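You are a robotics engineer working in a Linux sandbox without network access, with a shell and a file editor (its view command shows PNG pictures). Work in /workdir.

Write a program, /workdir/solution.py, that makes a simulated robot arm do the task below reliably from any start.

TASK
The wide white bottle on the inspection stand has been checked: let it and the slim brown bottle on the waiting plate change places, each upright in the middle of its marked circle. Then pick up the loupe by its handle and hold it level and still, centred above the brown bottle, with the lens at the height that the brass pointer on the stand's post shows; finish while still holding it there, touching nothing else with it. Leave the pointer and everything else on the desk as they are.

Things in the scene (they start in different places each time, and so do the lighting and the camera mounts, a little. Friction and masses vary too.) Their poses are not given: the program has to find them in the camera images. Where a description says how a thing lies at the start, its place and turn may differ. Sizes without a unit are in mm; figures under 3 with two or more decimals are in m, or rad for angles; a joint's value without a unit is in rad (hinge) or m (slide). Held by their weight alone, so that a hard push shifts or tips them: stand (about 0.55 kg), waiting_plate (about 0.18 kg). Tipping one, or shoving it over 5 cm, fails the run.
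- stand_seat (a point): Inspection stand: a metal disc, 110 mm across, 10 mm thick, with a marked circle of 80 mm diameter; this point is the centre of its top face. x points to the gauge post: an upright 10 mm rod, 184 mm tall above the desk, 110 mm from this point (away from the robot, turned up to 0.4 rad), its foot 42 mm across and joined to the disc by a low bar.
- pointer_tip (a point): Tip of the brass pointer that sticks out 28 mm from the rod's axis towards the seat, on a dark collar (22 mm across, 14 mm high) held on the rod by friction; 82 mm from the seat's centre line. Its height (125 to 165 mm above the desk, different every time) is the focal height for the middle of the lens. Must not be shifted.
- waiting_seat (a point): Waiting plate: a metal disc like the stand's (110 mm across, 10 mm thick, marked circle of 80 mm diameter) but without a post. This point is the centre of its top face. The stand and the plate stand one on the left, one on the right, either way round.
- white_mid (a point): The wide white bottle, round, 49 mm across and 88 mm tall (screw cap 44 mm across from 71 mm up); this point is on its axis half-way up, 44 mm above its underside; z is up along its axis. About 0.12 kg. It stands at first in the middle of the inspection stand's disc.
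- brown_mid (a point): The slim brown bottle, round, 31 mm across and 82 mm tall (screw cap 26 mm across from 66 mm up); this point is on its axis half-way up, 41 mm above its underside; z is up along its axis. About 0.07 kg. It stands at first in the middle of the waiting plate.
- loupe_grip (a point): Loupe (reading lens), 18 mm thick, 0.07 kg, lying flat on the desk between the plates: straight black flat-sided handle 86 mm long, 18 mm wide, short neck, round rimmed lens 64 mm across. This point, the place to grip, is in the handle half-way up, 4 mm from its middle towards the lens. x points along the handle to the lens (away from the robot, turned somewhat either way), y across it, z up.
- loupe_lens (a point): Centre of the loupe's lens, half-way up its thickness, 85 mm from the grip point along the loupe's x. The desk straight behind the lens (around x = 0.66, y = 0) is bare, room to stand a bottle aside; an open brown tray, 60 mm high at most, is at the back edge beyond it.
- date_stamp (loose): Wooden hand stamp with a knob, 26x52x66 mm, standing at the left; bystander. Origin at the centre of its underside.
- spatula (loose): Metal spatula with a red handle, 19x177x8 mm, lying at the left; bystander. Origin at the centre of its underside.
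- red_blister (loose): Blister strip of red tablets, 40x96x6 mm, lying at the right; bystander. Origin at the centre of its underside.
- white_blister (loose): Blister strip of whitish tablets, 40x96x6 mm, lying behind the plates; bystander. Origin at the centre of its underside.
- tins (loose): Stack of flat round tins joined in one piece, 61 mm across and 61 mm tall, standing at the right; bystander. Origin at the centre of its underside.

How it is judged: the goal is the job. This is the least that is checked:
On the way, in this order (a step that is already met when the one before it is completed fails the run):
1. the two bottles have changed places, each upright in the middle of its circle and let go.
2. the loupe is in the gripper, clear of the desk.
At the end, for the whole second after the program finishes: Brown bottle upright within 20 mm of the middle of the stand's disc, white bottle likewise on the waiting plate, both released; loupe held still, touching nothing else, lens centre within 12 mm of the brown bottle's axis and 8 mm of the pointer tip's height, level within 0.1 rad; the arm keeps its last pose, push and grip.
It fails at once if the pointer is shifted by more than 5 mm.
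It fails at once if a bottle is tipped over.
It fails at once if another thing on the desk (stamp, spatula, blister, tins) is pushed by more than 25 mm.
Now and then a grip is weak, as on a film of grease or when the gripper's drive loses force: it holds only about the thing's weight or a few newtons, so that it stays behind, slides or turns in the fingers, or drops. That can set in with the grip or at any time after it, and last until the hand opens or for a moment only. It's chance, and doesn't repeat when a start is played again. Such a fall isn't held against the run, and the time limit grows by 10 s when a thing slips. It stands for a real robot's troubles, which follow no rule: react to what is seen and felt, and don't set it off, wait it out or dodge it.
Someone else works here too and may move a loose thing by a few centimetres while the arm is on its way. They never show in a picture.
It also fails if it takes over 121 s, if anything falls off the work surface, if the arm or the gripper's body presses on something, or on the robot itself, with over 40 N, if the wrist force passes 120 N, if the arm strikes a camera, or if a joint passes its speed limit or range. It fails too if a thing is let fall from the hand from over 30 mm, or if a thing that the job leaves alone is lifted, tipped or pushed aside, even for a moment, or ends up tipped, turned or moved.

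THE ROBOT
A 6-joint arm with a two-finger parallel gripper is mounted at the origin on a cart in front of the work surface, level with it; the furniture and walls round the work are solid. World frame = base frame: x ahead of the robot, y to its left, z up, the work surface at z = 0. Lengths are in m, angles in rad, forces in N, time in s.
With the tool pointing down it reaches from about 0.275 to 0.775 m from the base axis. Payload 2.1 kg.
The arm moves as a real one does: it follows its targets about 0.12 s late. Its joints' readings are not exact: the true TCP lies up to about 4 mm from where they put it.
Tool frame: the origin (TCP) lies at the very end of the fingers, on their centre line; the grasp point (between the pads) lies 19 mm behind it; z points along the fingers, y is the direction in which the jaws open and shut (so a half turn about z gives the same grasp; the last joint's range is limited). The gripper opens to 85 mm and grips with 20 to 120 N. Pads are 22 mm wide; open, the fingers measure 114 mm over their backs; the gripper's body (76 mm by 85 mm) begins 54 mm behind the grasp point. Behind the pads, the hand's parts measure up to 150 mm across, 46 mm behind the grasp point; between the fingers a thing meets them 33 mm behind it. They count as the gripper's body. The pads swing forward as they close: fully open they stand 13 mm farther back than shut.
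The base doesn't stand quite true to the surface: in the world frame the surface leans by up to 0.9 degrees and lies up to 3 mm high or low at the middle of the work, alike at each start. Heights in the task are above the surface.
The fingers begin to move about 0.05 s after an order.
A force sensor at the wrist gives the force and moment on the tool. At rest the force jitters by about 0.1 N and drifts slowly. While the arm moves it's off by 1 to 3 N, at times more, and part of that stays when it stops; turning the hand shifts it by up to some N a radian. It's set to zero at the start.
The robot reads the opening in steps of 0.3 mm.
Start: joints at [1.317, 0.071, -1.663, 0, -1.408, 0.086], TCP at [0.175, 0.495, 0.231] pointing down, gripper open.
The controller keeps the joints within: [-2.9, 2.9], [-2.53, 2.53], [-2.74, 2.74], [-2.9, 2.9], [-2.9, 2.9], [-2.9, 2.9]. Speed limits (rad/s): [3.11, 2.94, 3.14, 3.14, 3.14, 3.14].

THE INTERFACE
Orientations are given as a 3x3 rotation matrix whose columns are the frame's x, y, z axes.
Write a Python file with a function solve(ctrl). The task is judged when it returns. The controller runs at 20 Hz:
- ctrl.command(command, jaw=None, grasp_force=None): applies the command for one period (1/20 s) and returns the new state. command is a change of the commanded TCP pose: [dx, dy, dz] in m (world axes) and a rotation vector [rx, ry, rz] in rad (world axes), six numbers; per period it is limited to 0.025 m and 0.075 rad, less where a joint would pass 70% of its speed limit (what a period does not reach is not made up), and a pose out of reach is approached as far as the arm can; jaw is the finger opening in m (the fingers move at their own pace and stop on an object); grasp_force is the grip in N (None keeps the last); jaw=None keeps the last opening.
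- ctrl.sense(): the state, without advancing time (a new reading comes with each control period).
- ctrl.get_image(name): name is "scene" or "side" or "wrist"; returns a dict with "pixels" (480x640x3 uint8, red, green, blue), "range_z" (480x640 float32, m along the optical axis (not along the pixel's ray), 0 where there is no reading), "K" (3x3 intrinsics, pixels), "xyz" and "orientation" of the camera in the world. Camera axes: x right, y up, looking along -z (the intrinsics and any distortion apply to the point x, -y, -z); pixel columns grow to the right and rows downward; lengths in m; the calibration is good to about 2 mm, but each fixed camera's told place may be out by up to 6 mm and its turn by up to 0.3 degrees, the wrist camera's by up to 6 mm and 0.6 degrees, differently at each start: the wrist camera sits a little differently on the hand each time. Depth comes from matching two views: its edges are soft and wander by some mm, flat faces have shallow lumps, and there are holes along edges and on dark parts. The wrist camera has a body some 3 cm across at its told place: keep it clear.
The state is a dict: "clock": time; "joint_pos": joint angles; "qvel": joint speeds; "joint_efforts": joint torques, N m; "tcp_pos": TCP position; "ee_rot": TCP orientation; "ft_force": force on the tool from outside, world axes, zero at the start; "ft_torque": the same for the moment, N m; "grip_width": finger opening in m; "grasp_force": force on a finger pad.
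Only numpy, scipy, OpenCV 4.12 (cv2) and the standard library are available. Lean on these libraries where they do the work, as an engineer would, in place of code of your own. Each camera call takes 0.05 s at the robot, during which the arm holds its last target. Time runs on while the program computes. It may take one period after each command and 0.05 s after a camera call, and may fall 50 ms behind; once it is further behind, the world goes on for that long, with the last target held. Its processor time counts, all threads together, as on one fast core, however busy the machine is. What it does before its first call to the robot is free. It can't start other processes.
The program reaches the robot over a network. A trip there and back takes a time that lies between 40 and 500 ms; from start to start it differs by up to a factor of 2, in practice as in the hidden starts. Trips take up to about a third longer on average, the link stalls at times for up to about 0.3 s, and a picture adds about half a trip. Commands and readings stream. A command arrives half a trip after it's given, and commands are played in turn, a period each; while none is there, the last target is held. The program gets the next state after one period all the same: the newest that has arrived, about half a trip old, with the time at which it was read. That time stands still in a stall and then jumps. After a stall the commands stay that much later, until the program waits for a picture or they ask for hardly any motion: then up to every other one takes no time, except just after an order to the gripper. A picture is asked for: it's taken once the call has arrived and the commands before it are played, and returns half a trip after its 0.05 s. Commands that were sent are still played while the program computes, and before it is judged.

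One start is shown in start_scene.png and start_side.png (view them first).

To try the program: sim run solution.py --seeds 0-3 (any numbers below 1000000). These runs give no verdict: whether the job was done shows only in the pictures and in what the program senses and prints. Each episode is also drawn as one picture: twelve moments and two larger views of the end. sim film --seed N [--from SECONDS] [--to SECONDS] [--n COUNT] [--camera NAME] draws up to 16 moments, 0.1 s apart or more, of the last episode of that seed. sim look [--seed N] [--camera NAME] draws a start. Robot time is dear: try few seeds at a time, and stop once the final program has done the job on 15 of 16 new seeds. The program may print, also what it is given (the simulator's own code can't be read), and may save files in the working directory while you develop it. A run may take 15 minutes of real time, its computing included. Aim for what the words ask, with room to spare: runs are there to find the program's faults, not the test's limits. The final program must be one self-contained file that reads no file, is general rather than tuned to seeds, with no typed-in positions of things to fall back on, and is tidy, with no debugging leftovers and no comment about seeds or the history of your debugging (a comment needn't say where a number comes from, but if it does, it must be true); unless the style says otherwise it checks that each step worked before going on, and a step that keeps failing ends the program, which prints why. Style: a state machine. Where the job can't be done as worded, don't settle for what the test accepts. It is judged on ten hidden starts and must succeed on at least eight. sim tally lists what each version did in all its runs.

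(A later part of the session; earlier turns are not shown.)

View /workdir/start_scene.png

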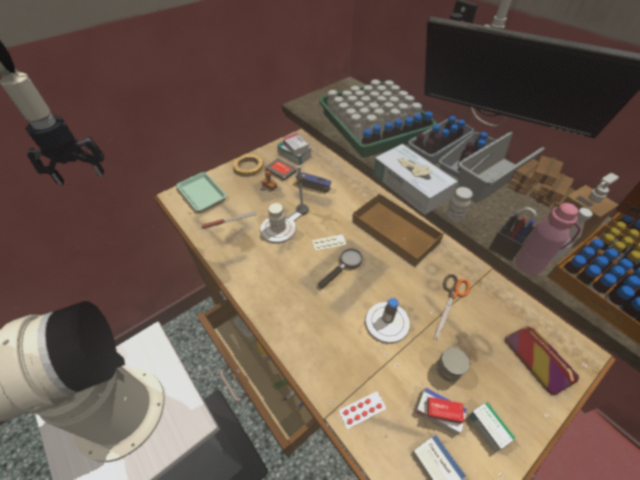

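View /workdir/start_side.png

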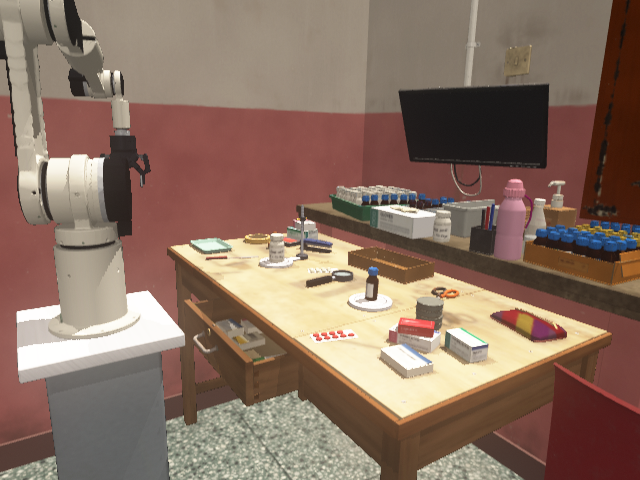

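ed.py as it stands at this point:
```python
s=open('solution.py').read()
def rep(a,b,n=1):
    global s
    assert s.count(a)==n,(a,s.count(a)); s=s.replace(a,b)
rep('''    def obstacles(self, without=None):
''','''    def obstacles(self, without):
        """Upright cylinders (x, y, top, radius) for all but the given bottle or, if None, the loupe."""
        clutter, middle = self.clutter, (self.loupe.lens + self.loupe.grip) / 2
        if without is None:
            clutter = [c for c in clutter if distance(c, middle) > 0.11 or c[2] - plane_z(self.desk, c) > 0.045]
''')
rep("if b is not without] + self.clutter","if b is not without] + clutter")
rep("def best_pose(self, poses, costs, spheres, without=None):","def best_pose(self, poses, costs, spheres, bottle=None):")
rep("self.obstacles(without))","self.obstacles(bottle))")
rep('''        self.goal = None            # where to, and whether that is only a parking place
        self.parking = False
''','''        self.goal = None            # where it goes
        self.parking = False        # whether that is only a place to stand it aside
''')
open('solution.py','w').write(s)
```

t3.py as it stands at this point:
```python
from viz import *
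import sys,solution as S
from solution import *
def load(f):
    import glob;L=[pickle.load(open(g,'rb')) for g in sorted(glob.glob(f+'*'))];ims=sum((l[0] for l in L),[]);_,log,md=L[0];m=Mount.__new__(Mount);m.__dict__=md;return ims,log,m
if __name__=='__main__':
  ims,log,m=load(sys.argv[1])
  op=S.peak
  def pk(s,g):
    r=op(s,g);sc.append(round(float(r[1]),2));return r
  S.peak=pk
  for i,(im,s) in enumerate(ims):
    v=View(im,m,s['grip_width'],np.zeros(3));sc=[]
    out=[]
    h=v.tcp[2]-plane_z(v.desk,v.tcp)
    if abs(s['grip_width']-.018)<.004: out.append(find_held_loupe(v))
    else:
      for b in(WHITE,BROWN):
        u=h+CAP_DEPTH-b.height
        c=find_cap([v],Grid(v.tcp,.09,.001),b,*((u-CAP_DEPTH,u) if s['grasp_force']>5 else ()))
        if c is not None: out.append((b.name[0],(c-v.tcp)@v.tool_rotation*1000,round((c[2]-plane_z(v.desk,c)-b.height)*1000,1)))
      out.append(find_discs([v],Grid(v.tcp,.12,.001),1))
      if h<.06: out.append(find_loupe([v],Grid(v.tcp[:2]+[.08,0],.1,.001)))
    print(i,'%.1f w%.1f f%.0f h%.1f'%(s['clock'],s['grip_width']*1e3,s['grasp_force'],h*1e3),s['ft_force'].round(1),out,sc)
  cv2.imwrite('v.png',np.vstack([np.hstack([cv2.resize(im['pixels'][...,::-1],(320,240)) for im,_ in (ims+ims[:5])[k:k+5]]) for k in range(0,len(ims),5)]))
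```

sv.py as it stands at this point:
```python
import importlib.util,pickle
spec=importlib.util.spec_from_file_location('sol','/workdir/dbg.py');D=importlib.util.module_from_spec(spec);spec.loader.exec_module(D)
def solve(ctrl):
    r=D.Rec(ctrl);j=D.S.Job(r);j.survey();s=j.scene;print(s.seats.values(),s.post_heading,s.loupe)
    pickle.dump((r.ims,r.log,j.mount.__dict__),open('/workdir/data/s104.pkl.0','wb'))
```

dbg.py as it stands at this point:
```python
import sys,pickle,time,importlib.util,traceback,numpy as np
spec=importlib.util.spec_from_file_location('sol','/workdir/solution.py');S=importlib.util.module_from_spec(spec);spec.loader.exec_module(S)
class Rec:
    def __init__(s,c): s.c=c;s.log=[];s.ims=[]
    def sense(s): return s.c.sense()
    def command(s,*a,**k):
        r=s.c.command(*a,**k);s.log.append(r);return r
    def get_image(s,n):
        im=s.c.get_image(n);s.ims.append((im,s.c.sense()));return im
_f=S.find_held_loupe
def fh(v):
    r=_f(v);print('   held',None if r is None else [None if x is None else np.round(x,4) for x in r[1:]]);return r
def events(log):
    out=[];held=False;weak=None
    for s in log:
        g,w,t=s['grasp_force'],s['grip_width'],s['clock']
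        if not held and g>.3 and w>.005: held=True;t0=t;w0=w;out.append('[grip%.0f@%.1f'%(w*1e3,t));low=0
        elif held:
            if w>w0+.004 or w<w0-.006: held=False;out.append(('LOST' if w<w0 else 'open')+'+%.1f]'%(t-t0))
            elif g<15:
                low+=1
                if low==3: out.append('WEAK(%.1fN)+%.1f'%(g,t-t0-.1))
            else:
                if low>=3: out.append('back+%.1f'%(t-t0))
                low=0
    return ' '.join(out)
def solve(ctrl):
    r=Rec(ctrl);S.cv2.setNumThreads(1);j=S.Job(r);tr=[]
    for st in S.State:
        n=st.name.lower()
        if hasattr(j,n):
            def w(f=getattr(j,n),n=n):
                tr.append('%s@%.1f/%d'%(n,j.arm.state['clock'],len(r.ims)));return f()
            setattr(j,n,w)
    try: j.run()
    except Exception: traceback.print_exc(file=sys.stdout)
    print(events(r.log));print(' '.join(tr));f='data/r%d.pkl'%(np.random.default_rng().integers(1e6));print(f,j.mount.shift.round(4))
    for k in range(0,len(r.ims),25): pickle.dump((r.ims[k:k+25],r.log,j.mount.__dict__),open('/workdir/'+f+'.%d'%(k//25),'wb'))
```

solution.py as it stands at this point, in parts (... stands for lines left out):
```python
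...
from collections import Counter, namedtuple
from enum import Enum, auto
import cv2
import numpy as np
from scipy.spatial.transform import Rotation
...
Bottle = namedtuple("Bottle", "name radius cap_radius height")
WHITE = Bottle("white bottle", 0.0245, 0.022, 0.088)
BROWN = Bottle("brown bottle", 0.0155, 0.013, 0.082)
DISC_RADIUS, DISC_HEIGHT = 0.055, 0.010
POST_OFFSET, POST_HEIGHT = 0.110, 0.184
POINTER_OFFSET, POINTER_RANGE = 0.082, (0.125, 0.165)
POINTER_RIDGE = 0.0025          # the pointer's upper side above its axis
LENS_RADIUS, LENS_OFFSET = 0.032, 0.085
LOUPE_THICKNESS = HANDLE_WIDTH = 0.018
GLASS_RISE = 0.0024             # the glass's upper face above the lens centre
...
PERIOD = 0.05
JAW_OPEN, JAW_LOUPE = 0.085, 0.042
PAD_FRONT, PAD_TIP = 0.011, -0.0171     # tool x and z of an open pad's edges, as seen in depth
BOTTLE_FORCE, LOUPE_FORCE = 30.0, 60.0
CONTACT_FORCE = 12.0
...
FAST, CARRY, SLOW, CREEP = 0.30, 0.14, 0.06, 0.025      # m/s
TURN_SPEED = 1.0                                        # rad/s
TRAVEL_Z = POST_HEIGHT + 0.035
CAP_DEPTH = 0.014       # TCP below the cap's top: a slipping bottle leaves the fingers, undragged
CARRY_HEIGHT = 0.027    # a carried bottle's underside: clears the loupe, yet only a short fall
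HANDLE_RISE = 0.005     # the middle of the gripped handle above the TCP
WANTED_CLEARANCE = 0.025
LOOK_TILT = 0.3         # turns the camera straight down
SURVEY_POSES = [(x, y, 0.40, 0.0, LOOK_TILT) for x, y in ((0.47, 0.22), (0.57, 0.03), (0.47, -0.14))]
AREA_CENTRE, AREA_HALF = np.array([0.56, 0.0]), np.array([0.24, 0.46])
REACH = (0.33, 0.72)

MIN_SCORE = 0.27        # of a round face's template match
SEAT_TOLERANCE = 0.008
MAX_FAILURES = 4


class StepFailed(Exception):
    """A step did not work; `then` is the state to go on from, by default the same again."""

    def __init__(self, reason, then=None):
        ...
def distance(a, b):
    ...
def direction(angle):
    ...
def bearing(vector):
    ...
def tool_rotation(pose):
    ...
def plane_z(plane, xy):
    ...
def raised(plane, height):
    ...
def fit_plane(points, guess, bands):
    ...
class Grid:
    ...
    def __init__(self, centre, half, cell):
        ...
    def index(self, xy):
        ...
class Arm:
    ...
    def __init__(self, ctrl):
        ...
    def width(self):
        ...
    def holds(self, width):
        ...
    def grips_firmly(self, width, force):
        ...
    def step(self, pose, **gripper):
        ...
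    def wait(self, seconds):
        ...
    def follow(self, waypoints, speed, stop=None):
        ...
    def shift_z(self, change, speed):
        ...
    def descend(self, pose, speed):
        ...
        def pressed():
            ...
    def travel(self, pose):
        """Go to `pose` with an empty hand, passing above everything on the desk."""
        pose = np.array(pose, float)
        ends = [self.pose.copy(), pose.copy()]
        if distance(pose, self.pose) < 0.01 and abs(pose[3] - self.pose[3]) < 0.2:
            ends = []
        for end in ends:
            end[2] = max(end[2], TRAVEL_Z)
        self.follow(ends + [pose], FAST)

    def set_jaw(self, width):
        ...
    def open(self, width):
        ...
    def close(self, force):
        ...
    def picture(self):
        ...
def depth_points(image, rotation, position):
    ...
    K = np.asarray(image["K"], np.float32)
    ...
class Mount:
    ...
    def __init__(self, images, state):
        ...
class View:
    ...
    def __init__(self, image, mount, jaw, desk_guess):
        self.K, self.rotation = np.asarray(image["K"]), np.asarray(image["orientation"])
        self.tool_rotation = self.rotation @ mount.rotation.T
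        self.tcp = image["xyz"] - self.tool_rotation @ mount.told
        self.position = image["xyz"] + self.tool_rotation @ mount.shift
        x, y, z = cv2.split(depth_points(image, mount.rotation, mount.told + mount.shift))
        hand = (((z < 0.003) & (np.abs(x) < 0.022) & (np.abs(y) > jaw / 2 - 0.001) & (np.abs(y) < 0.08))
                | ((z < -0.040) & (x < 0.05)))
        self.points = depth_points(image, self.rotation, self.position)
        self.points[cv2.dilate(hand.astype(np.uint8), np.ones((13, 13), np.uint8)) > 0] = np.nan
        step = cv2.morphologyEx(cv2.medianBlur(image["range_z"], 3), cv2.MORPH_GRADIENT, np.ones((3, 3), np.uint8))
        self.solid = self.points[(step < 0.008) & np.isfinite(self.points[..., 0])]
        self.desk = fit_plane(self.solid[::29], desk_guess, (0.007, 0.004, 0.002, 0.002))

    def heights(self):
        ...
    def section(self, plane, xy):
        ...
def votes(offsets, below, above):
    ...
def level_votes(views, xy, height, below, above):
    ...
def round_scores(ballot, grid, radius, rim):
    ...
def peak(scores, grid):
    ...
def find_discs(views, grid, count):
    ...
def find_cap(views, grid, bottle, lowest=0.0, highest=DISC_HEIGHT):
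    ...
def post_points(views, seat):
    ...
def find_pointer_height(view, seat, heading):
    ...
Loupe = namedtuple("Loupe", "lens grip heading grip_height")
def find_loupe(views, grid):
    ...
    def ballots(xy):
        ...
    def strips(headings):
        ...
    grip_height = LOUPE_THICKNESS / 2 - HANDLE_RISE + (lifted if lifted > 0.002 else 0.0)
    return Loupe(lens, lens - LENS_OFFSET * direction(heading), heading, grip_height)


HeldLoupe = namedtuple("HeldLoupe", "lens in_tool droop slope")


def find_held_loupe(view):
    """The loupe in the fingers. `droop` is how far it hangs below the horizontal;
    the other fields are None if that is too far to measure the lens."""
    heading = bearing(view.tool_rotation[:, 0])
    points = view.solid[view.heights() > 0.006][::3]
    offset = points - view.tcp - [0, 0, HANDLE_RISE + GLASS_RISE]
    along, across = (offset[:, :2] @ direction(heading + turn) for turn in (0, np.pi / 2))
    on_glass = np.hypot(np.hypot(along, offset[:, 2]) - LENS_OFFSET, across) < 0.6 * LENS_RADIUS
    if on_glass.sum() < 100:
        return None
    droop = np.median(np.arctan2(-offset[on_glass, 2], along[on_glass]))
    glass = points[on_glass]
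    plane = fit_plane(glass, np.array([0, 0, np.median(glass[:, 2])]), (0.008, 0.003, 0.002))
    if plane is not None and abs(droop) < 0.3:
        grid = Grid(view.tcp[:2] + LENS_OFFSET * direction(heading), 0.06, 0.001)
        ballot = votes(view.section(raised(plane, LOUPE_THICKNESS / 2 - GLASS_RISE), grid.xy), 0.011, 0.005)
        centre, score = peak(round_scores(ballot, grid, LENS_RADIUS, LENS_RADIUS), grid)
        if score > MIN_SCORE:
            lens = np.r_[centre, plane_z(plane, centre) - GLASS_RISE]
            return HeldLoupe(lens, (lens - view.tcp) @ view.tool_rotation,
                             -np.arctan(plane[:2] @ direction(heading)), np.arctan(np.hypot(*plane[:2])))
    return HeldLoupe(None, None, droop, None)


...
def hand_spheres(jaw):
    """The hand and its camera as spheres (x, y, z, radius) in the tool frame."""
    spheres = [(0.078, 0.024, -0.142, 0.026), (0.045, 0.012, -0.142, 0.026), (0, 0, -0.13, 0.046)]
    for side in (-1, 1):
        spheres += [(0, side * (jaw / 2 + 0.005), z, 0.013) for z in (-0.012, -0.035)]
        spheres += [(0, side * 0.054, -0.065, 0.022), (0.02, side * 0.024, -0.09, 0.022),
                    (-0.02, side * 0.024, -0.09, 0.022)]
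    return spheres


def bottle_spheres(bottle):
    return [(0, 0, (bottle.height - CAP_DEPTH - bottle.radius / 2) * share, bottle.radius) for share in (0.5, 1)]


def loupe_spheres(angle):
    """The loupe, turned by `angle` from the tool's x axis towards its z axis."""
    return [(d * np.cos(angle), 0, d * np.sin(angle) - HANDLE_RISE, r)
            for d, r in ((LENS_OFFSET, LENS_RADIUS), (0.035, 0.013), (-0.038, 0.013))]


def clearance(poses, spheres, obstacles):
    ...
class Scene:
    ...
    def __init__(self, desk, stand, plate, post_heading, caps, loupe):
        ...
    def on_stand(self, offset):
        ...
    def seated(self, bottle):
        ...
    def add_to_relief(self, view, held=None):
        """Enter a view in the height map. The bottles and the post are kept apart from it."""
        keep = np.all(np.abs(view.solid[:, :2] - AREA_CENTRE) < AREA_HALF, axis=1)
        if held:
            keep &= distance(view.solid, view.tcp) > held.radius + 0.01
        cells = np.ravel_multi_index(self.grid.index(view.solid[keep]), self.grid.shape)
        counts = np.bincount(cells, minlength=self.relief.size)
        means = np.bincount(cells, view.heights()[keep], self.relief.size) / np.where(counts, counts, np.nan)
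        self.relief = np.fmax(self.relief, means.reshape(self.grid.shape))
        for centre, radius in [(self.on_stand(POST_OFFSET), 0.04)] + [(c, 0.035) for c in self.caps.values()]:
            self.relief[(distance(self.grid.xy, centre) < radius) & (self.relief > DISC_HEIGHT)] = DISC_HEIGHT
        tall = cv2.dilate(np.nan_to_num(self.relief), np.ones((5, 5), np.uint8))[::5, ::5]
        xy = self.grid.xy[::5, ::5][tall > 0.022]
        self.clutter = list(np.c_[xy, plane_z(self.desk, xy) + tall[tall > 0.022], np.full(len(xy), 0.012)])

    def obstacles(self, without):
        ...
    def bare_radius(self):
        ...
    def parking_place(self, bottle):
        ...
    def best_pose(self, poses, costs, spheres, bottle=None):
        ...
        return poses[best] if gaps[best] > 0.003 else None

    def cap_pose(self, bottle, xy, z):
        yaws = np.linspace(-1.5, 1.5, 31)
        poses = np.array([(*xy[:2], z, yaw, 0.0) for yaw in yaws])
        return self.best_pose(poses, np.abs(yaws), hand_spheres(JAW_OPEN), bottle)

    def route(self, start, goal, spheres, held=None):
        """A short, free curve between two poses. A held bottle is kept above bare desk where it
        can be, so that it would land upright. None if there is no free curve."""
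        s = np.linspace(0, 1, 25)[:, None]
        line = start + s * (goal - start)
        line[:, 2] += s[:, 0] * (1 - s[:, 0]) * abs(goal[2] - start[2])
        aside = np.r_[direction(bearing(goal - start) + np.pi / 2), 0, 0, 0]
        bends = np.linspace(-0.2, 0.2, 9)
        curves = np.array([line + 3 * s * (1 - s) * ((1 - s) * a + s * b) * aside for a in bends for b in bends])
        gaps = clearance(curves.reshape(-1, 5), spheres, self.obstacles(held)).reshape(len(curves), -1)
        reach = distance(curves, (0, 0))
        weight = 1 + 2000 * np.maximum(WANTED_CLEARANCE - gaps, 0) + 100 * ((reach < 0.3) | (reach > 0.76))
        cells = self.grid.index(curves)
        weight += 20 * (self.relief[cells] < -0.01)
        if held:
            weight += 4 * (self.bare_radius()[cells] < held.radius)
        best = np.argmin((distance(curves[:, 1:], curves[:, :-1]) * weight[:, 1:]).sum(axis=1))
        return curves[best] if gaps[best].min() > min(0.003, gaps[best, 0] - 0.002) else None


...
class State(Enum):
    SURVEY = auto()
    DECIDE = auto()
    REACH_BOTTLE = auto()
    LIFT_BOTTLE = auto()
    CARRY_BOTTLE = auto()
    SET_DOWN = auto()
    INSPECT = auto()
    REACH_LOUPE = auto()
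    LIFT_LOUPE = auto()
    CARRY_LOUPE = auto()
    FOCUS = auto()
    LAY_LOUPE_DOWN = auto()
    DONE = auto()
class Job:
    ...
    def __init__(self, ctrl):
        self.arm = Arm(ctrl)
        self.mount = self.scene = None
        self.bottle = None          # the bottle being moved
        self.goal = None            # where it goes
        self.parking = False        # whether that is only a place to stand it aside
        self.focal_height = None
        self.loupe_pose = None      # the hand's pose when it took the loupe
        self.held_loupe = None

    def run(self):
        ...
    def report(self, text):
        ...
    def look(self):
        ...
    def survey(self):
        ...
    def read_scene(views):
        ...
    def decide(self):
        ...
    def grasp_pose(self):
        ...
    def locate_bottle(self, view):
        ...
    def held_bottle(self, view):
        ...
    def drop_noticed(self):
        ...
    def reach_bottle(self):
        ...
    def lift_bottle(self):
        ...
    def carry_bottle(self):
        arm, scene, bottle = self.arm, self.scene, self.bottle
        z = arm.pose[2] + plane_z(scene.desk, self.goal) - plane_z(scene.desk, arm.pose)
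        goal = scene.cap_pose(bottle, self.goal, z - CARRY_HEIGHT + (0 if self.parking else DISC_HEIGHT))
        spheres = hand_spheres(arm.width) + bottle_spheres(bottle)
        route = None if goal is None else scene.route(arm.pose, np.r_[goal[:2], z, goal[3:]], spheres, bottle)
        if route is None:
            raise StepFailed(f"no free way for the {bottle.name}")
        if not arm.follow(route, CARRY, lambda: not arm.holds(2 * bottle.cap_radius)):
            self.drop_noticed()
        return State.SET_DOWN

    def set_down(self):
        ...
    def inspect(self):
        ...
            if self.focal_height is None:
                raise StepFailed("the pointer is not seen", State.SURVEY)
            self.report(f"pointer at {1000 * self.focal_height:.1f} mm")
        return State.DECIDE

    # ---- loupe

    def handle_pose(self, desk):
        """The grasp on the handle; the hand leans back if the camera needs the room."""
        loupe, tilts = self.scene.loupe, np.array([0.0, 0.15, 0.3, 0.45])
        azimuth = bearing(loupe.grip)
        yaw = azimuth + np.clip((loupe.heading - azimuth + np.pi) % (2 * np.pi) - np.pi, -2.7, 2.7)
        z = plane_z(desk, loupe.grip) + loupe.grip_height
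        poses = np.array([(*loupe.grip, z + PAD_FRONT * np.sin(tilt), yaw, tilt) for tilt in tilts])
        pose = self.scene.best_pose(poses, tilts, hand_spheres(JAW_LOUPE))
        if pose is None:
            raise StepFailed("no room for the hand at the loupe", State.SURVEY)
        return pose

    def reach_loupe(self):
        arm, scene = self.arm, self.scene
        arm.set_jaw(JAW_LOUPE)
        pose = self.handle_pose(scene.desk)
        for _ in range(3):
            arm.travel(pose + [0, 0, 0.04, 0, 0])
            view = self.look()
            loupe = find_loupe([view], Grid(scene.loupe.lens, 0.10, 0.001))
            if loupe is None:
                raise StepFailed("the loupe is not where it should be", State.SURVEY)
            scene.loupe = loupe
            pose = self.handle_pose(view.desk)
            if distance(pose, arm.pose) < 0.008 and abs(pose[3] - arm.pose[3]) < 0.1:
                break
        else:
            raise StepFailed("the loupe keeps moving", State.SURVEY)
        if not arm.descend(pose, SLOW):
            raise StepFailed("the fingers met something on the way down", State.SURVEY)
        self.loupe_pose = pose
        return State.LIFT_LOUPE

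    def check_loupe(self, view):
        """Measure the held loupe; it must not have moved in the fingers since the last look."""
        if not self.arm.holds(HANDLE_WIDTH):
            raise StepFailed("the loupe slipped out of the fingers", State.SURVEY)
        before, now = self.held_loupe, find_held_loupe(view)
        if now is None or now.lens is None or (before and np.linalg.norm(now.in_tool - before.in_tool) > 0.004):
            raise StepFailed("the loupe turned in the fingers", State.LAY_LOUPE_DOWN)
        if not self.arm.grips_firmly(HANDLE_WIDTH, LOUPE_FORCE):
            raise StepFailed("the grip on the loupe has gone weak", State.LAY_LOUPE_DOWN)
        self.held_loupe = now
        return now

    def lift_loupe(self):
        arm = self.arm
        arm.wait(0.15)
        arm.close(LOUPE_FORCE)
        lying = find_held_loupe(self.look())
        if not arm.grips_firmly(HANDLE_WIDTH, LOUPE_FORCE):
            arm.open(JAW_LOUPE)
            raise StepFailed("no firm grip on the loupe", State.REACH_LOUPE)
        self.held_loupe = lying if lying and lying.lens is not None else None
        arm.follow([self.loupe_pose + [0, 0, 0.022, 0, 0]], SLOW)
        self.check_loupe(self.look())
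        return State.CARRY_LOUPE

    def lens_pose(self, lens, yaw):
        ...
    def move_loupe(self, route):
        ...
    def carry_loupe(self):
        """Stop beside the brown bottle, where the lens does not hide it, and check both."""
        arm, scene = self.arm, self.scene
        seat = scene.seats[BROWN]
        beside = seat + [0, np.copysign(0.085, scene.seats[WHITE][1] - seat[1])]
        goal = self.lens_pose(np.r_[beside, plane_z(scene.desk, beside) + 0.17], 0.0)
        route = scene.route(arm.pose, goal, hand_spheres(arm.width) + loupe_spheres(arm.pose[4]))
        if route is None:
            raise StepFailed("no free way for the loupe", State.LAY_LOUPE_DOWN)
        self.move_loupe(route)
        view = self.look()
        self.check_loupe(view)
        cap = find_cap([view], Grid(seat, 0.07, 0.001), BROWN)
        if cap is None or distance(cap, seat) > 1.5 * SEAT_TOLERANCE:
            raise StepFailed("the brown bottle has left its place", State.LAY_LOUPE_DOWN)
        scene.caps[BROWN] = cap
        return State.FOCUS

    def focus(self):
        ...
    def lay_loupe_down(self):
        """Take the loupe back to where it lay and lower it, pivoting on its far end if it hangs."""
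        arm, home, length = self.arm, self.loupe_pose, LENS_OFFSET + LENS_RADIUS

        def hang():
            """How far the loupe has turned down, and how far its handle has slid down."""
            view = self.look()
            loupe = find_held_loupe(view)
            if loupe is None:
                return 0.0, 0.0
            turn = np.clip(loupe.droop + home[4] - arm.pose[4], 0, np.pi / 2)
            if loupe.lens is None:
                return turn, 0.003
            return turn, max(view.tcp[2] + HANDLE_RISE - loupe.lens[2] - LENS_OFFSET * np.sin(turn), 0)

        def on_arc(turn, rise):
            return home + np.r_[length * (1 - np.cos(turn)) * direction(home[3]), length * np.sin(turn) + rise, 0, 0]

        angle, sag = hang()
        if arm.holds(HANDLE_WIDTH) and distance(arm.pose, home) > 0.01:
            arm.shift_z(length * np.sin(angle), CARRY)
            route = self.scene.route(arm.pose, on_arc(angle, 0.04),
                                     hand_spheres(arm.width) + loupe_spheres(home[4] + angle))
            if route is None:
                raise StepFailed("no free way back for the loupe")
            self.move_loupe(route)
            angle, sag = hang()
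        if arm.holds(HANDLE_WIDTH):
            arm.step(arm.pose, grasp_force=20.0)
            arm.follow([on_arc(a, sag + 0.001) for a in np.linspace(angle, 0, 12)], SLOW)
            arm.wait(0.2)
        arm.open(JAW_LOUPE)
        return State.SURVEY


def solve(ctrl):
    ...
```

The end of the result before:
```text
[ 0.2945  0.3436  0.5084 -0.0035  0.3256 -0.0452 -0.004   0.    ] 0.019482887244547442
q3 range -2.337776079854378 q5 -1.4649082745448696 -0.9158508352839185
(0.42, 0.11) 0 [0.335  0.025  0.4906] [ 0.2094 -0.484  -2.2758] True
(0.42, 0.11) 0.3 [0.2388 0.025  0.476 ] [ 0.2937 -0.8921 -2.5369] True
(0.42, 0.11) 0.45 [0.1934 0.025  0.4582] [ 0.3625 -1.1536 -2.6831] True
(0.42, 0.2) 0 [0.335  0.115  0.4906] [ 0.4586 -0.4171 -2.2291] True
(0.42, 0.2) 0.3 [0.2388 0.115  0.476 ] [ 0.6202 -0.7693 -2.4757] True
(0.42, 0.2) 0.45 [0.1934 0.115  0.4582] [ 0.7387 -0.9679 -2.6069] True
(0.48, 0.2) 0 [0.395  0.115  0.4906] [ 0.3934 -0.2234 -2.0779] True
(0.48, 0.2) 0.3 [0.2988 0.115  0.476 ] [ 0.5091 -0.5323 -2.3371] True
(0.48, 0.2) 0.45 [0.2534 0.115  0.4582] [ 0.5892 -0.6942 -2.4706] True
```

```bash
cd /workdir; cp solution.py v1.py; cat > ed.py <<'E'
s=open('solution.py').read()
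def rep(a,b,n=1):
    global s
    assert s.count(a)==n,(a,s.count(a)); s=s.replace(a,b)
rep('''        spheres += [(0, side * 0.054, -0.065, 0.022), (0.02, side * 0.024, -0.09, 0.022),
                    (-0.02, side * 0.024, -0.09, 0.022)]
''','''        links = np.linspace((jaw / 2 + 0.018, -0.058), (0.050 + 0.1 * jaw, -0.092), 3)
        spheres += [(0, side * y, z, 0.015) for y, z in links]
        spheres += [(x, side * 0.024, -0.09, 0.022) for x in (-0.02, 0.02)]
''')
rep('''def loupe_spheres(angle):
    """The loupe, turned by `angle` from the tool's x axis towards its z axis."""''','''def loupe_spheres(lever, angle):
    """The loupe, its lens `lever` from the fingers, turned by `angle` from tool x towards tool z."""''')
rep("((LENS_OFFSET, LENS_RADIUS), (0.035, 0.013), (-0.038, 0.013))","((lever, LENS_RADIUS), (lever - 0.05, 0.013), (lever - 0.123, 0.013))")
rep('''def find_held_loupe(view):
    """The loupe in the fingers. `droop` is how far it hangs below the horizontal;
    the other fields are None if that is too far to measure the lens."""''','''def find_held_loupe(view, lever):
    """The loupe, gripped `lever` from its lens. `droop` is how far it hangs below the horizontal;
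    the other fields are None if that is too far to measure the lens."""''')
rep("offset[:, 2]) - LENS_OFFSET, across)","offset[:, 2]) - lever, across)")
rep("view.tcp[:2] + LENS_OFFSET * direction(heading), 0.06","view.tcp[:2] + lever * direction(heading), 0.06")
a=s.index("    def handle_pose(self, desk):");b=s.index("    def reach_loupe(self):")
s=s[:a]+'''    def loupe_grasp(self, desk):
        pose = self.scene.handle_pose(desk)
        if pose is None:
            raise StepFailed("no room for the hand at the loupe", State.SURVEY)
        return pose

'''+s[b:]
rep("self.handle_pose(","self.loupe_grasp(",2)
rep('''    def route(self''','''    def handle_pose(self, desk):
        """The grasp on the loupe. Close to the post, the hand leans back or grips further along the handle."""
        loupe = self.loupe
        azimuth = bearing(loupe.grip)
        yaw = azimuth + np.clip((loupe.heading - azimuth + np.pi) % (2 * np.pi) - np.pi, -2.7, 2.7)
        z = plane_z(desk, loupe.grip) + loupe.grip_height
        options = np.array([(shift, tilt) for shift in np.arange(-3, 4) * 0.008 for tilt in (0.0, 0.15, 0.3)])
        poses = np.array([(*(loupe.grip + shift * direction(loupe.heading)), z + PAD_FRONT * np.sin(tilt), yaw, tilt)
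                          for shift, tilt in options])
        return self.best_pose(poses, np.abs(options) @ [25, 2], hand_spheres(JAW_LOUPE))

    def route(self''')
rep("if distance(pose, self.pose) < 0.01 and abs(pose[3] - self.pose[3]) < 0.2:","if distance(pose, self.pose) < 0.01 and np.abs(pose[3:] - self.pose[3:]).max() < 0.1:")
rep('''            if distance(pose, arm.pose) < 0.008 and abs(pose[3] - arm.pose[3]) < 0.1:''','''            if distance(pose, arm.pose) < 0.012 and abs(pose[3] - arm.pose[3]) < 0.1 and abs(pose[4] - arm.pose[4]) < 0.2:''')
rep('''        self.loupe_pose = pose
''','''        self.loupe_pose, self.lever = pose, distance(pose, loupe.lens)
''')
rep('''        self.held_loupe = None

    def run''','''        self.lever = LENS_OFFSET    # from there to the lens centre
        self.held_loupe = None

    def run''')
rep("find_held_loupe(view)","find_held_loupe(view, self.lever)",2)
rep("find_held_loupe(self.look())","find_held_loupe(self.look(), self.lever)")
rep("loupe_spheres(arm.pose[4])","loupe_spheres(self.lever, arm.pose[4])")
rep("loupe_spheres(home[4] + angle)","loupe_spheres(self.lever, home[4] + angle)")
rep("self.loupe_pose, LENS_OFFSET + LENS_RADIUS","self.loupe_pose, self.lever + LENS_RADIUS")
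rep('''            return turn, max(view.tcp[2] + HANDLE_RISE - loupe.lens[2] - LENS_OFFSET * np.sin(turn), 0)''',
'''            unslid = view.tcp[2] + HANDLE_RISE - PAD_FRONT * np.sin(home[4]) - self.lever * np.sin(turn)
            return turn, max(unslid - loupe.lens[2], 0)''')
rep('''            if distance(pose, arm.pose) < 0.012 and abs(pose[3] - arm.pose[3]) < 0.1 and abs(pose[4] - arm.pose[4]) < 0.2:''',
'''            if distance(pose, arm.pose) < 0.012 and np.all(np.abs(pose[3:] - arm.pose[3:]) < (0.1, 0.2)):''')
open('solution.py','w').write(s)
E
python3 ed.py; sed -i 's/^def fh(v):/def fh(v,l):/; s/r=_f(v);/r=_f(v,l);/' dbg.py
cat > mc.py <<'E'
from t3 import *
rng=np.random.default_rng(0);N=0;res=[];bad=0;nr=0;nb=0
def seg(p,a,b):
    t=np.clip((p-a)@(b-a)/((b-a)@(b-a)),0,1);return distance(p,a+t*(b-a))
while N<400:
    sg=rng.choice([-1,1]);seat=np.array([rng.uniform(.42,.62),sg*rng.uniform(.11,.33)]);plate=np.array([rng.uniform(.42,.62),seat[1]-sg*rng.uniform(.36,.47)]);ph=rng.uniform(-.4,.4)
    g=np.array([rng.uniform(.43,.62),rng.uniform(-.12,.12)]);h=rng.uniform(-.7,.7);lens=g+.085*direction(h);end=g-.047*direction(h);post=seat+.11*direction(ph)
    if min(min(distance(lens,c)-.032,seg(c,end,lens)-.009)-r for c,r in((seat,.055),(plate,.055),(post,.021)))<.02 or not min(seat[1],plate[1])<g[1]<max(seat[1],plate[1]):continue
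    N+=1
    sc=Scene(np.zeros(3),seat,plate,ph,{BROWN:np.r_[seat,.092],WHITE:np.r_[plate,.098]},Loupe(lens,g,h,.004));sc.relief[:]=0
    p=sc.handle_pose(np.zeros(3))
    if p is None: bad+=1;print('none',(post-g)@np.array([direction(h),direction(h+np.pi/2)]).T);continue
    gap=clearance(p[None],hand_spheres(JAW_LOUPE),sc.obstacles(None))[0];lev=distance(p,lens);res.append((gap,p[4],lev))
    if gap<.04:
        b=seat+[0,-sg*.085];goal=np.r_[b-[lev,0],.165,0,p[4]];sp=hand_spheres(.017)+loupe_spheres(lev,p[4]);r=sc.route(p+[0,0,.022,0,0],goal,sp)
        if r is None:nr+=1;print('noroute',gap)
        elif clearance(r,sp,sc.obstacles(None)).min()<min(gap,.012)-.001: print('tight route',gap,clearance(r,sp,sc.obstacles(None)).min())
res=np.array(res);print(bad,nr,'gap<10mm',(res[:,0]<.01).sum(),'tilted',(res[:,1]>0).sum(),'shifted',(abs(res[:,2]-.085)>.001).sum())
ims,log,m=load('data/s104.pkl')
sc=Job.read_scene([View(im,m,s['grip_width'],np.zeros(3)) for im,s in ims]);p=sc.handle_pose(sc.desk);print(p,distance(p,sc.loupe.lens),clearance(p[None],hand_spheres(.042),sc.obstacles(None)))
E
python3 mc.py
```

```text
0 0 gap<10mm 1 tilted 4 shifted 18
[ 0.5436  0.1198  0.0104 -0.1085  0.3   ] 0.10900000000000004 [0.0214]
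```

```bash
cd /workdir; cat > ed.py <<'E'
s=open('solution.py').read()
def rep(a,b,n=1):
    global s
    assert s.count(a)==n,(a,s.count(a)); s=s.replace(a,b)
rep('''        options = np.array([(shift, tilt) for shift in np.arange(-3, 4) * 0.008 for tilt in (0.0, 0.15, 0.3)])
''','''        # The further back the grip, the more the hand must lean for the camera to see the lens.
        options = np.array([(0.008 * shift, 0.15 * lean) for lean in range(3) for shift in range(-1 - lean, 4)])
''')
open('solution.py','w').write(s)
E
python3 ed.py; python3 mc.py; awk 'length>120{print FILENAME": "FNR}' solution.py; sed -i 's/^_f=S.find_held_loupe/_f=S.find_held_loupe/; s/^def events/S.find_held_loupe=fh\ndef events/' dbg.py; sim run dbg.py --seeds 104; ls pics -t | head -1
```

```text
0 0 gap<10mm 1 tilted 5 shifted 18
[ 0.5436  0.1198  0.0104 -0.1085  0.3   ] 0.10900000000000004 [0.0214]
seed 104: ran (77.95 s, 0.89 s of it while the program computed)
  peaks (forces smoothed over 0.04 s; joint_speed as a share of its limit): {'wrist_N': 12.07, 'joint_speed': 0.31}
  printed:
     20.3 s  white bottle stood aside
     34.5 s  brown bottle stands 1.1 mm from the middle of its circle
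     34.5 s  pointer at 136.2 mm
     47.6 s  white bottle stands 1.4 mm from the middle of its circle
       held [array([0.1026, 0.0011, 0.0289]), np.float64(-0.0392), np.float64(0.0392)]
     53.4 s  LIFT_LOUPE failed: no firm grip on the loupe
       held [array([0.103 , 0.0007, 0.0296]), np.float64(-0.0382), np.float64(0.0388)]
     58.6 s  LIFT_LOUPE failed: the loupe slipped out of the fingers
       held [array([0.1032, 0.0008, 0.0295]), np.float64(-0.0351), np.float64(0.0356)]
       held [array([0.1031, 0.0012, 0.0297]), np.float64(-0.0335), np.float64(0.0343)]
       held [array([0.103 , 0.0013, 0.0296]), np.float64(-0.0056), np.float64(0.0081)]
       held [array([0.1032, 0.0012, 0.0297]), np.float64(0.0013), np.float64(0.006)]
     76.4 s  done: lens 0.2 mm off the bottle's axis, -1.0 mm from the pointer's height, tilted 0.006 rad
    [grip43@11.3 open+6.9] [grip24@24.6 open+7.9] [grip43@38.8 open+6.8] [grip16@52.0 WEAK(5.3N)+1.0 open+1.2] [grip16@56.3 WEAK(5.0N)+1.1 LOST+1.7] [grip19@69.6
    survey@0.0/0 decide@6.2/3 reach_bottle@6.2/3 lift_bottle@10.8/5 carry_bottle@12.9/6 set_down@15.0/6 inspect@18.5/8 decide@20.3/9 reach_bottle@20.3/9 lift_bottle@23.9/11 carry_bottle@26.1/12 set_down@29.4/12 inspect@32.7/14 decide@34.5/15 reach_bottle@34.5/15 lift_bottle@38.2/17 carry_bottle@40.6/18 set_down@42.5/18 inspect@45.8/20 decide@47.6/21 reach_loupe@47.6/21 lift_loupe@51.4/22 reach_loupe@53.4/23 lift_loupe@55.7/24 survey@58.6/26 decide@64.9/29 reach_loupe@64.9/29 lift_loupe@69.0/30 carry_loupe@72.0/32 focus@74.7/33
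    data/r42398.pkl [0.0024 0.0016 0.0017]
seed 104 drawn, picture: /workdir/pics/film_40_104.png
1 run
film_40_104.png
```

```bash
cd /workdir; sed -i 's/^MAX_FAILURES = 4/MAX_FAILURES = 5        # of one step in a row/' solution.py; sim run solution.py --seeds 200-205
```

View /workdir/pics/film_40_104.png

```text
seed 200: ran (63.41 s, 0.5 s of it while the program computed)
  peaks (forces smoothed over 0.04 s; joint_speed as a share of its limit): {'wrist_N': 11.44, 'joint_speed': 0.45}
  printed:
     21.4 s  white bottle stood aside
     36.5 s  brown bottle stands 3.9 mm from the middle of its circle
     36.5 s  pointer at 143.4 mm
     50.4 s  white bottle stands 3.0 mm from the middle of its circle
     62.0 s  done: lens 0.1 mm off the bottle's axis, +0.9 mm from the pointer's height, tilted 0.015 rad
seed 201: ran (63.43 s, 0.47 s of it while the program computed)
  peaks (forces smoothed over 0.04 s; joint_speed as a share of its limit): {'wrist_N': 12.34, 'joint_speed': 0.49}
  printed:
     21.4 s  white bottle stood aside
     36.3 s  brown bottle stands 3.3 mm from the middle of its circle
     36.3 s  pointer at 133.6 mm
     50.1 s  white bottle stands 2.7 mm from the middle of its circle
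     62.0 s  done: lens 0.5 mm off the bottle's axis, +0.4 mm from the pointer's height, tilted 0.002 rad
seed 202: ran (42.68 s, 0.62 s of it while the program computed)
  peaks (forces smoothed over 0.04 s; joint_speed as a share of its limit): {'wrist_N': 11.77, 'joint_speed': 0.36}
  printed:
     20.5 s  white bottle stood aside
     35.4 s  brown bottle stands 1.6 mm from the middle of its circle
     35.4 s  pointer at 143.0 mm
     41.2 s  CARRY_BOTTLE failed: no free way for the white bottle
     41.2 s  CARRY_BOTTLE failed: no free way for the white bottle
     41.2 s  CARRY_BOTTLE failed: no free way for the white bottle
     41.2 s  CARRY_BOTTLE failed: no free way for the white bottle
     41.2 s  CARRY_BOTTLE failed: no free way for the white bottle
     41.2 s  giving up, CARRY_BOTTLE keeps failing: no free way for the white bottle
seed 203: ran (61.39 s, 0.69 s of it while the program computed)
  peaks (forces smoothed over 0.04 s; joint_speed as a share of its limit): {'wrist_N': 12.3, 'joint_speed': 0.43}; upsets: ['loupe was moved 23 mm at 13.9 s']
  printed:
     19.3 s  white bottle stood aside
     34.0 s  brown bottle stands 3.3 mm from the middle of its circle
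     34.0 s  pointer at 126.6 mm
     47.5 s  white bottle stands 2.2 mm from the middle of its circle
     60.0 s  done: lens 0.2 mm off the bottle's axis, -0.1 mm from the pointer's height, tilted 0.007 rad
seed 204: ran (62.69 s, 0.54 s of it while the program computed)
  peaks (forces smoothed over 0.04 s; joint_speed as a share of its limit): {'wrist_N': 12.18, 'joint_speed': 0.41}
  printed:
     19.9 s  white bottle stood aside
     34.2 s  brown bottle stands 2.9 mm from the middle of its circle
     34.2 s  pointer at 132.3 mm
     46.8 s  white bottle stands 1.5 mm from the middle of its circle
     52.5 s  LIFT_LOUPE failed: no firm grip on the loupe
     61.3 s  done: lens 0.4 mm off the bottle's axis, +1.4 mm from the pointer's height, tilted 0.008 rad
seed 205: ran (64.68 s, 0.26 s of it while the program computed)
  peaks (forces smoothed over 0.04 s; joint_speed as a share of its limit): {'wrist_N': 10.73, 'joint_speed': 0.36}; upsets: ['loupe was moved 21 mm at 14.1 s']
  printed:
     21.6 s  white bottle stood aside
     36.8 s  brown bottle stands 3.2 mm from the middle of its circle
     36.8 s  pointer at 135.0 mm
     50.0 s  white bottle stands 1.2 mm from the middle of its circle
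     63.3 s  done: lens 0.2 mm off the bottle's axis, +1.3 mm from the pointer's height, tilted 0.004 rad
seed 200 drawn, picture: /workdir/pics/film_46_200.png
seed 201 drawn, picture: /workdir/pics/film_46_201.png
seed 202 drawn, picture: /workdir/pics/film_46_202.png
seed 203 drawn, picture: /workdir/pics/film_46_203.png
seed 204 drawn, picture: /workdir/pics/film_46_204.png
seed 205 drawn, picture: /workdir/pics/film_46_205.png
6 run
```

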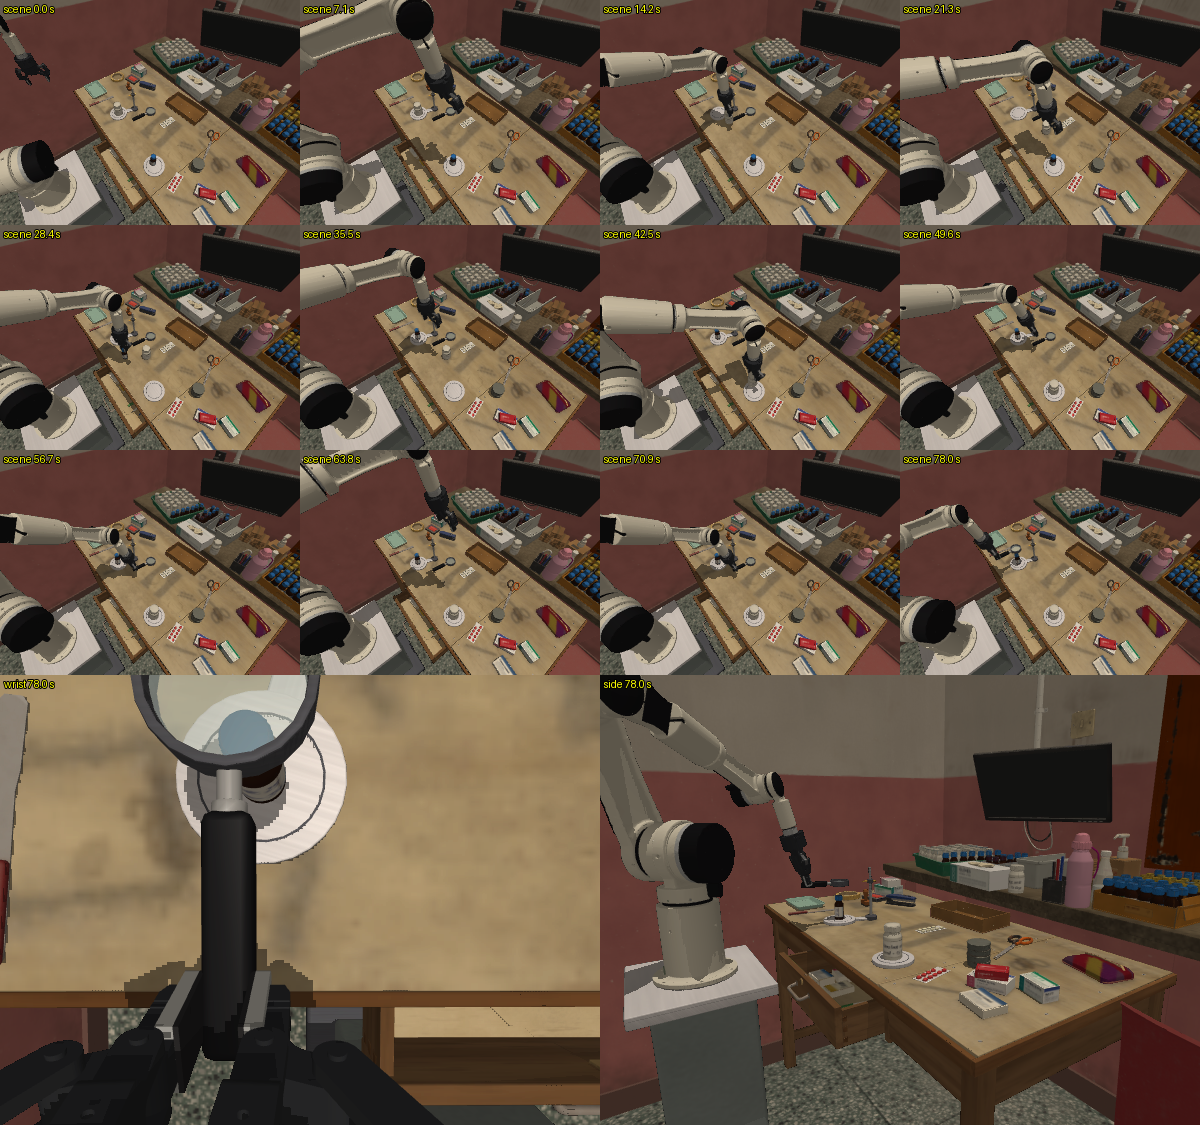

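```bash
cd /workdir; python3 - <<'E'
s=open('dbg.py').read()
s=s.replace("    print(events(r.log))","    pickle.dump((j.scene.relief,j.scene.clutter,list(j.scene.seats.values()),list(j.scene.caps.values()),j.scene.post_heading,j.scene.desk,j.arm.pose),open('/workdir/data/scene.pkl','wb'))\n    print(events(r.log))")
open('dbg2.py','w').write(s)
E
sim run dbg2.py --seeds 202; python3 -c "
from t3 import *
relief,cl,seats,caps,ph,desk,pose=pickle.load(open('data/scene.pkl','rb'));print(seats,caps,ph,pose)
g=Grid(AREA_CENTRE,AREA_HALF,.004)
v=cv2.applyColorMap(np.clip(np.nan_to_num(relief)/.04*255+20,0,255).astype('u1'),cv2.COLORMAP_TURBO);v[np.isnan(relief)]=0
for c in cl: v[g.index(c)]=255
cv2.imwrite('v.png',cv2.resize(v[::-1,::-1],None,fx=5,fy=5,interpolation=0))
print(np.array([c for c in cl if min(distance(c,seats[1]),distance(c,pose))<.11]))"
```

View /workdir/v.png

```text
seed 202: ran (42.27 s, 0.42 s of it while the program computed)
  peaks (forces smoothed over 0.04 s; joint_speed as a share of its limit): {'wrist_N': 10.41, 'joint_speed': 0.36}
  printed:
     20.1 s  white bottle stood aside
     34.8 s  brown bottle stands 2.1 mm from the middle of its circle
     34.8 s  pointer at 143.0 mm
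     40.7 s  CARRY_BOTTLE failed: no free way for the white bottle
     40.7 s  CARRY_BOTTLE failed: no free way for the white bottle
     40.7 s  CARRY_BOTTLE failed: no free way for the white bottle
     40.7 s  CARRY_BOTTLE failed: no free way for the white bottle
     40.7 s  CARRY_BOTTLE failed: no free way for the white bottle
     40.7 s  giving up, CARRY_BOTTLE keeps failing: no free way for the white bottle
    [grip43@11.7 open+6.4] [grip24@24.8 open+8.1] [grip43@38.9
    survey@0.0/0 decide@6.3/3 reach_bottle@6.3/3 lift_bottle@11.1/5 carry_bottle@13.2/6 set_down@14.8/6 inspect@18.3/8 decide@20.1/9 reach_bottle@20.1/9 lift_bottle@24.0/11 carry_bottle@26.3/12 set_down@29.9/12 inspect@33.0/14 decide@34.8/15 reach_bottle@34.8/15 lift_bottle@38.3/17 carry_bottle@40.7/18 carry_bottle@40.7/18 carry_bottle@40.7/18 carry_bottle@40.7/18 carry_bottle@40.7/18
    data/r219270.pkl [ 0.0039  0.0026 -0.0013]
seed 202 drawn, picture: /workdir/pics/film_47_202.png
1 run
[array([0.4592, 0.3083]), array([ 0.458, -0.111])] [array([0.5392, 0.1683, 0.0911]), array([0.4587, 0.3103, 0.0958])] 0.09785292574495005 [0.5389 0.1675 0.1041 0.     0.    ]
[[ 0.46   -0.16    0.0226  0.012 ]
 [ 0.48   -0.12    0.0318  0.012 ]
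 [ 0.5     0.16    0.0824  0.012 ]]
```

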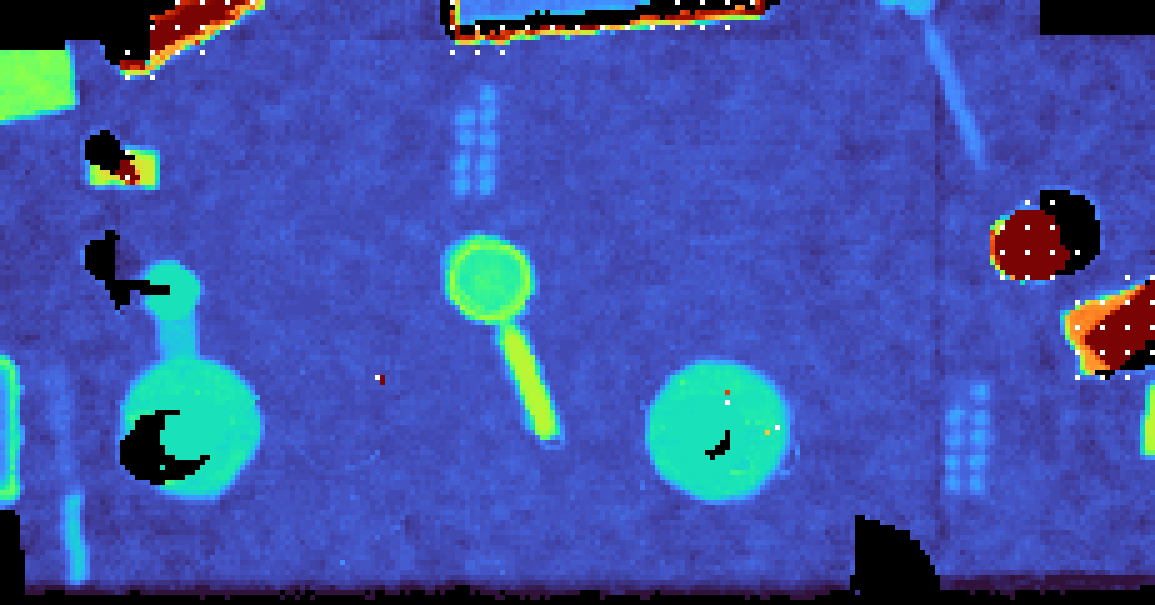

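```bash
cd /workdir; cp solution.py v2.py; cat > ed.py <<'E'
s=open('solution.py').read()
def rep(a,b,n=1):
    global s
    assert s.count(a)==n,(a,s.count(a)); s=s.replace(a,b)
rep('''        step = cv2.morphologyEx(cv2.medianBlur(image["range_z"], 3), cv2.MORPH_GRADIENT, np.ones((3, 3), np.uint8))
        self.solid = self.points[(step < 0.008) & np.isfinite(self.points[..., 0])]
''','''        # Points on depth edges and lone readings float in mid-air: they are left out of `solid`.
        smooth = cv2.medianBlur(image["range_z"], 3)
        step = cv2.morphologyEx(smooth, cv2.MORPH_GRADIENT, np.ones((3, 3), np.uint8))
        self.solid = self.points[(step < 0.008) & (np.abs(image["range_z"] - smooth) < 0.004)
                                 & np.isfinite(self.points[..., 0])]
''')
rep("np.where(counts, counts, np.nan)","np.where(counts > 2, counts, np.nan)")
rep('''        tall = cv2.dilate(np.nan_to_num(self.relief), np.ones((5, 5), np.uint8))[::5, ::5]
''','''        despeckled = cv2.medianBlur(np.nan_to_num(self.relief).astype(np.float32), 3)
        tall = cv2.dilate(despeckled, np.ones((5, 5), np.uint8))[::5, ::5]
''')
rep('''        if route is None:
            raise StepFailed(f"no free way for the {bottle.name}")
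''','''        if route is None:
            if distance(arm.pose, scene.caps[bottle]) > 0.005:
                raise StepFailed(f"no free way on for the {bottle.name}")
            arm.descend(np.r_[arm.pose[:2], scene.caps[bottle][2] - CAP_DEPTH, arm.pose[3:]], CREEP)
            arm.open(JAW_OPEN)
            raise StepFailed(f"no free way for the {bottle.name}, put it back", State.SURVEY)
''')
open('solution.py','w').write(s)
E
python3 ed.py; cat > t7.py <<'E'
from t3 import *
import glob
def plan(sc):
    out=[];park=sc.parking_place(WHITE)
    if park is None:return 'NOPARK'
    for b,goal,fl in((WHITE,park,0),(BROWN,sc.seats[BROWN],.01),(WHITE,sc.seats[WHITE],.01)):
        c=sc.caps[b];p=sc.cap_pose(b,c,c[2]-CAP_DEPTH);zt=plane_z(sc.desk,goal)+b.height+fl;q=sc.cap_pose(b,goal,zt-CAP_DEPTH)
        if p is None or q is None:return 'NOPOSE'
        for x in(p,q):x[2]=plane_z(sc.desk,x)+CARRY_HEIGHT+b.height-CAP_DEPTH
        sp=hand_spheres(2*b.cap_radius)+bottle_spheres(b);r=sc.route(p,q,sp,b)
        if r is None:return 'NOROUTE'
        out.append(round(clearance(r,sp,sc.obstacles(b)).min()*1e3));sc.caps[b]=np.r_[goal,zt]
    return out
for f in sorted(glob.glob('data/r*.0')):
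    ims,log,m=load(f[:-2]);V=lambda i:View(ims[i][0],m,ims[i][1]['grip_width'],np.zeros(3))
    sc=Job.read_scene([V(i) for i in range(3)]);r=plan(Job.read_scene([V(i) for i in range(3)]));v=V(6)
    if ims[6][1]['grasp_force']>10: sc.add_to_relief(v,WHITE)
    ghosts=[c.round(3) for c in sc.clutter if c[0]<.72 and -.27<c[1]<.3]
    print(f[5:12],r,len(sc.clutter),ghosts,[round(find_pointer_height(V(i),sc.seats[BROWN],sc.post_heading) or 0,4) for i in(14,)])
rng=np.random.default_rng(1);N=0;C=Counter();mins=[]
while N<120:
    sg=rng.choice([-1,1]);seat=np.array([rng.uniform(.42,.62),sg*rng.uniform(.11,.33)]);plate=np.array([rng.uniform(.42,.62),seat[1]-sg*rng.uniform(.36,.47)]);ph=rng.uniform(-.4,.4)
    g=np.array([rng.uniform(.43,.62),rng.uniform(-.12,.12)]);h=rng.uniform(-.7,.7);lens=g+.085*direction(h);post=seat+.11*direction(ph)
    if abs(plate[1])<.1 or min(distance(x,c) for x in(g,lens) for c in(seat,plate))<.1 or distance(lens,post)<.08:continue
    N+=1;sc=Scene(np.zeros(3),seat,plate,ph,{WHITE:np.r_[seat,.098],BROWN:np.r_[plate,.092]},Loupe(lens,g,h,.004));xy=sc.grid.xy;sc.relief[:]=0
    bl=np.array([rng.uniform(.6,.7),rng.uniform(-.05,.25)])
    for c,r,z in[(seat,.055,.01),(plate,.055,.01),(post,.021,.01),(lens,.032,.018)]+[(g+t*direction(h),.01,.018) for t in np.arange(-.04,.05,.01)]+[(bl+[t,0],.02,.005) for t in(-.03,0,.03)]: sc.relief[distance(xy,c)<r]=z
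    sc.relief[xy[...,0]<.345]=-.5
    r=plan(sc)
    if isinstance(r,str):C[r]+=1
    else:mins.append(min(r))
print(C,np.percentile(mins,[0,5,50]))
E
python3 t7.py; awk 'length>120{print FILENAME": "FNR}' solution.py
```

```text
r106155 [30, 30, 45] 44 [] [np.float64(0.1476)]
r107601 [37, 35, 53] 56 [] [np.float64(0.1331)]
r113140 [39, 31, 93] 42 [] [np.float64(0.1447)]
r141716 [27, 30, 113] 49 [] [np.float64(0.1521)]
r177355 [36, 38, 62] 44 [] [np.float64(0.1543)]
r219270 [31, 26, 73] 43 [] [np.float64(0.1432)]
Traceback (most recent call last):
  File "/workdir/t7.py", line 16, in <module>
    sc=Job.read_scene([V(i) for i in range(3)]);r=plan(Job.read_scene([V(i) for i in range(3)]));v=V(6)
                                                  ~~~~^^^^^^^^^^^^^^^^^^^^^^^^^^^^^^^^^^^^^^^^^^
  File "/workdir/t7.py", line 12, in plan
    out.append(round(clearance(r,sp,sc.obstacles(b)).min()*1e3));sc.caps[b]=np.r_[goal,zt]
               ~~~~~^^^^^^^^^^^^^^^^^^^^^^^^^^^^^^^^^^^^^^^^^^^
OverflowError: cannot convert float infinity to integer
```

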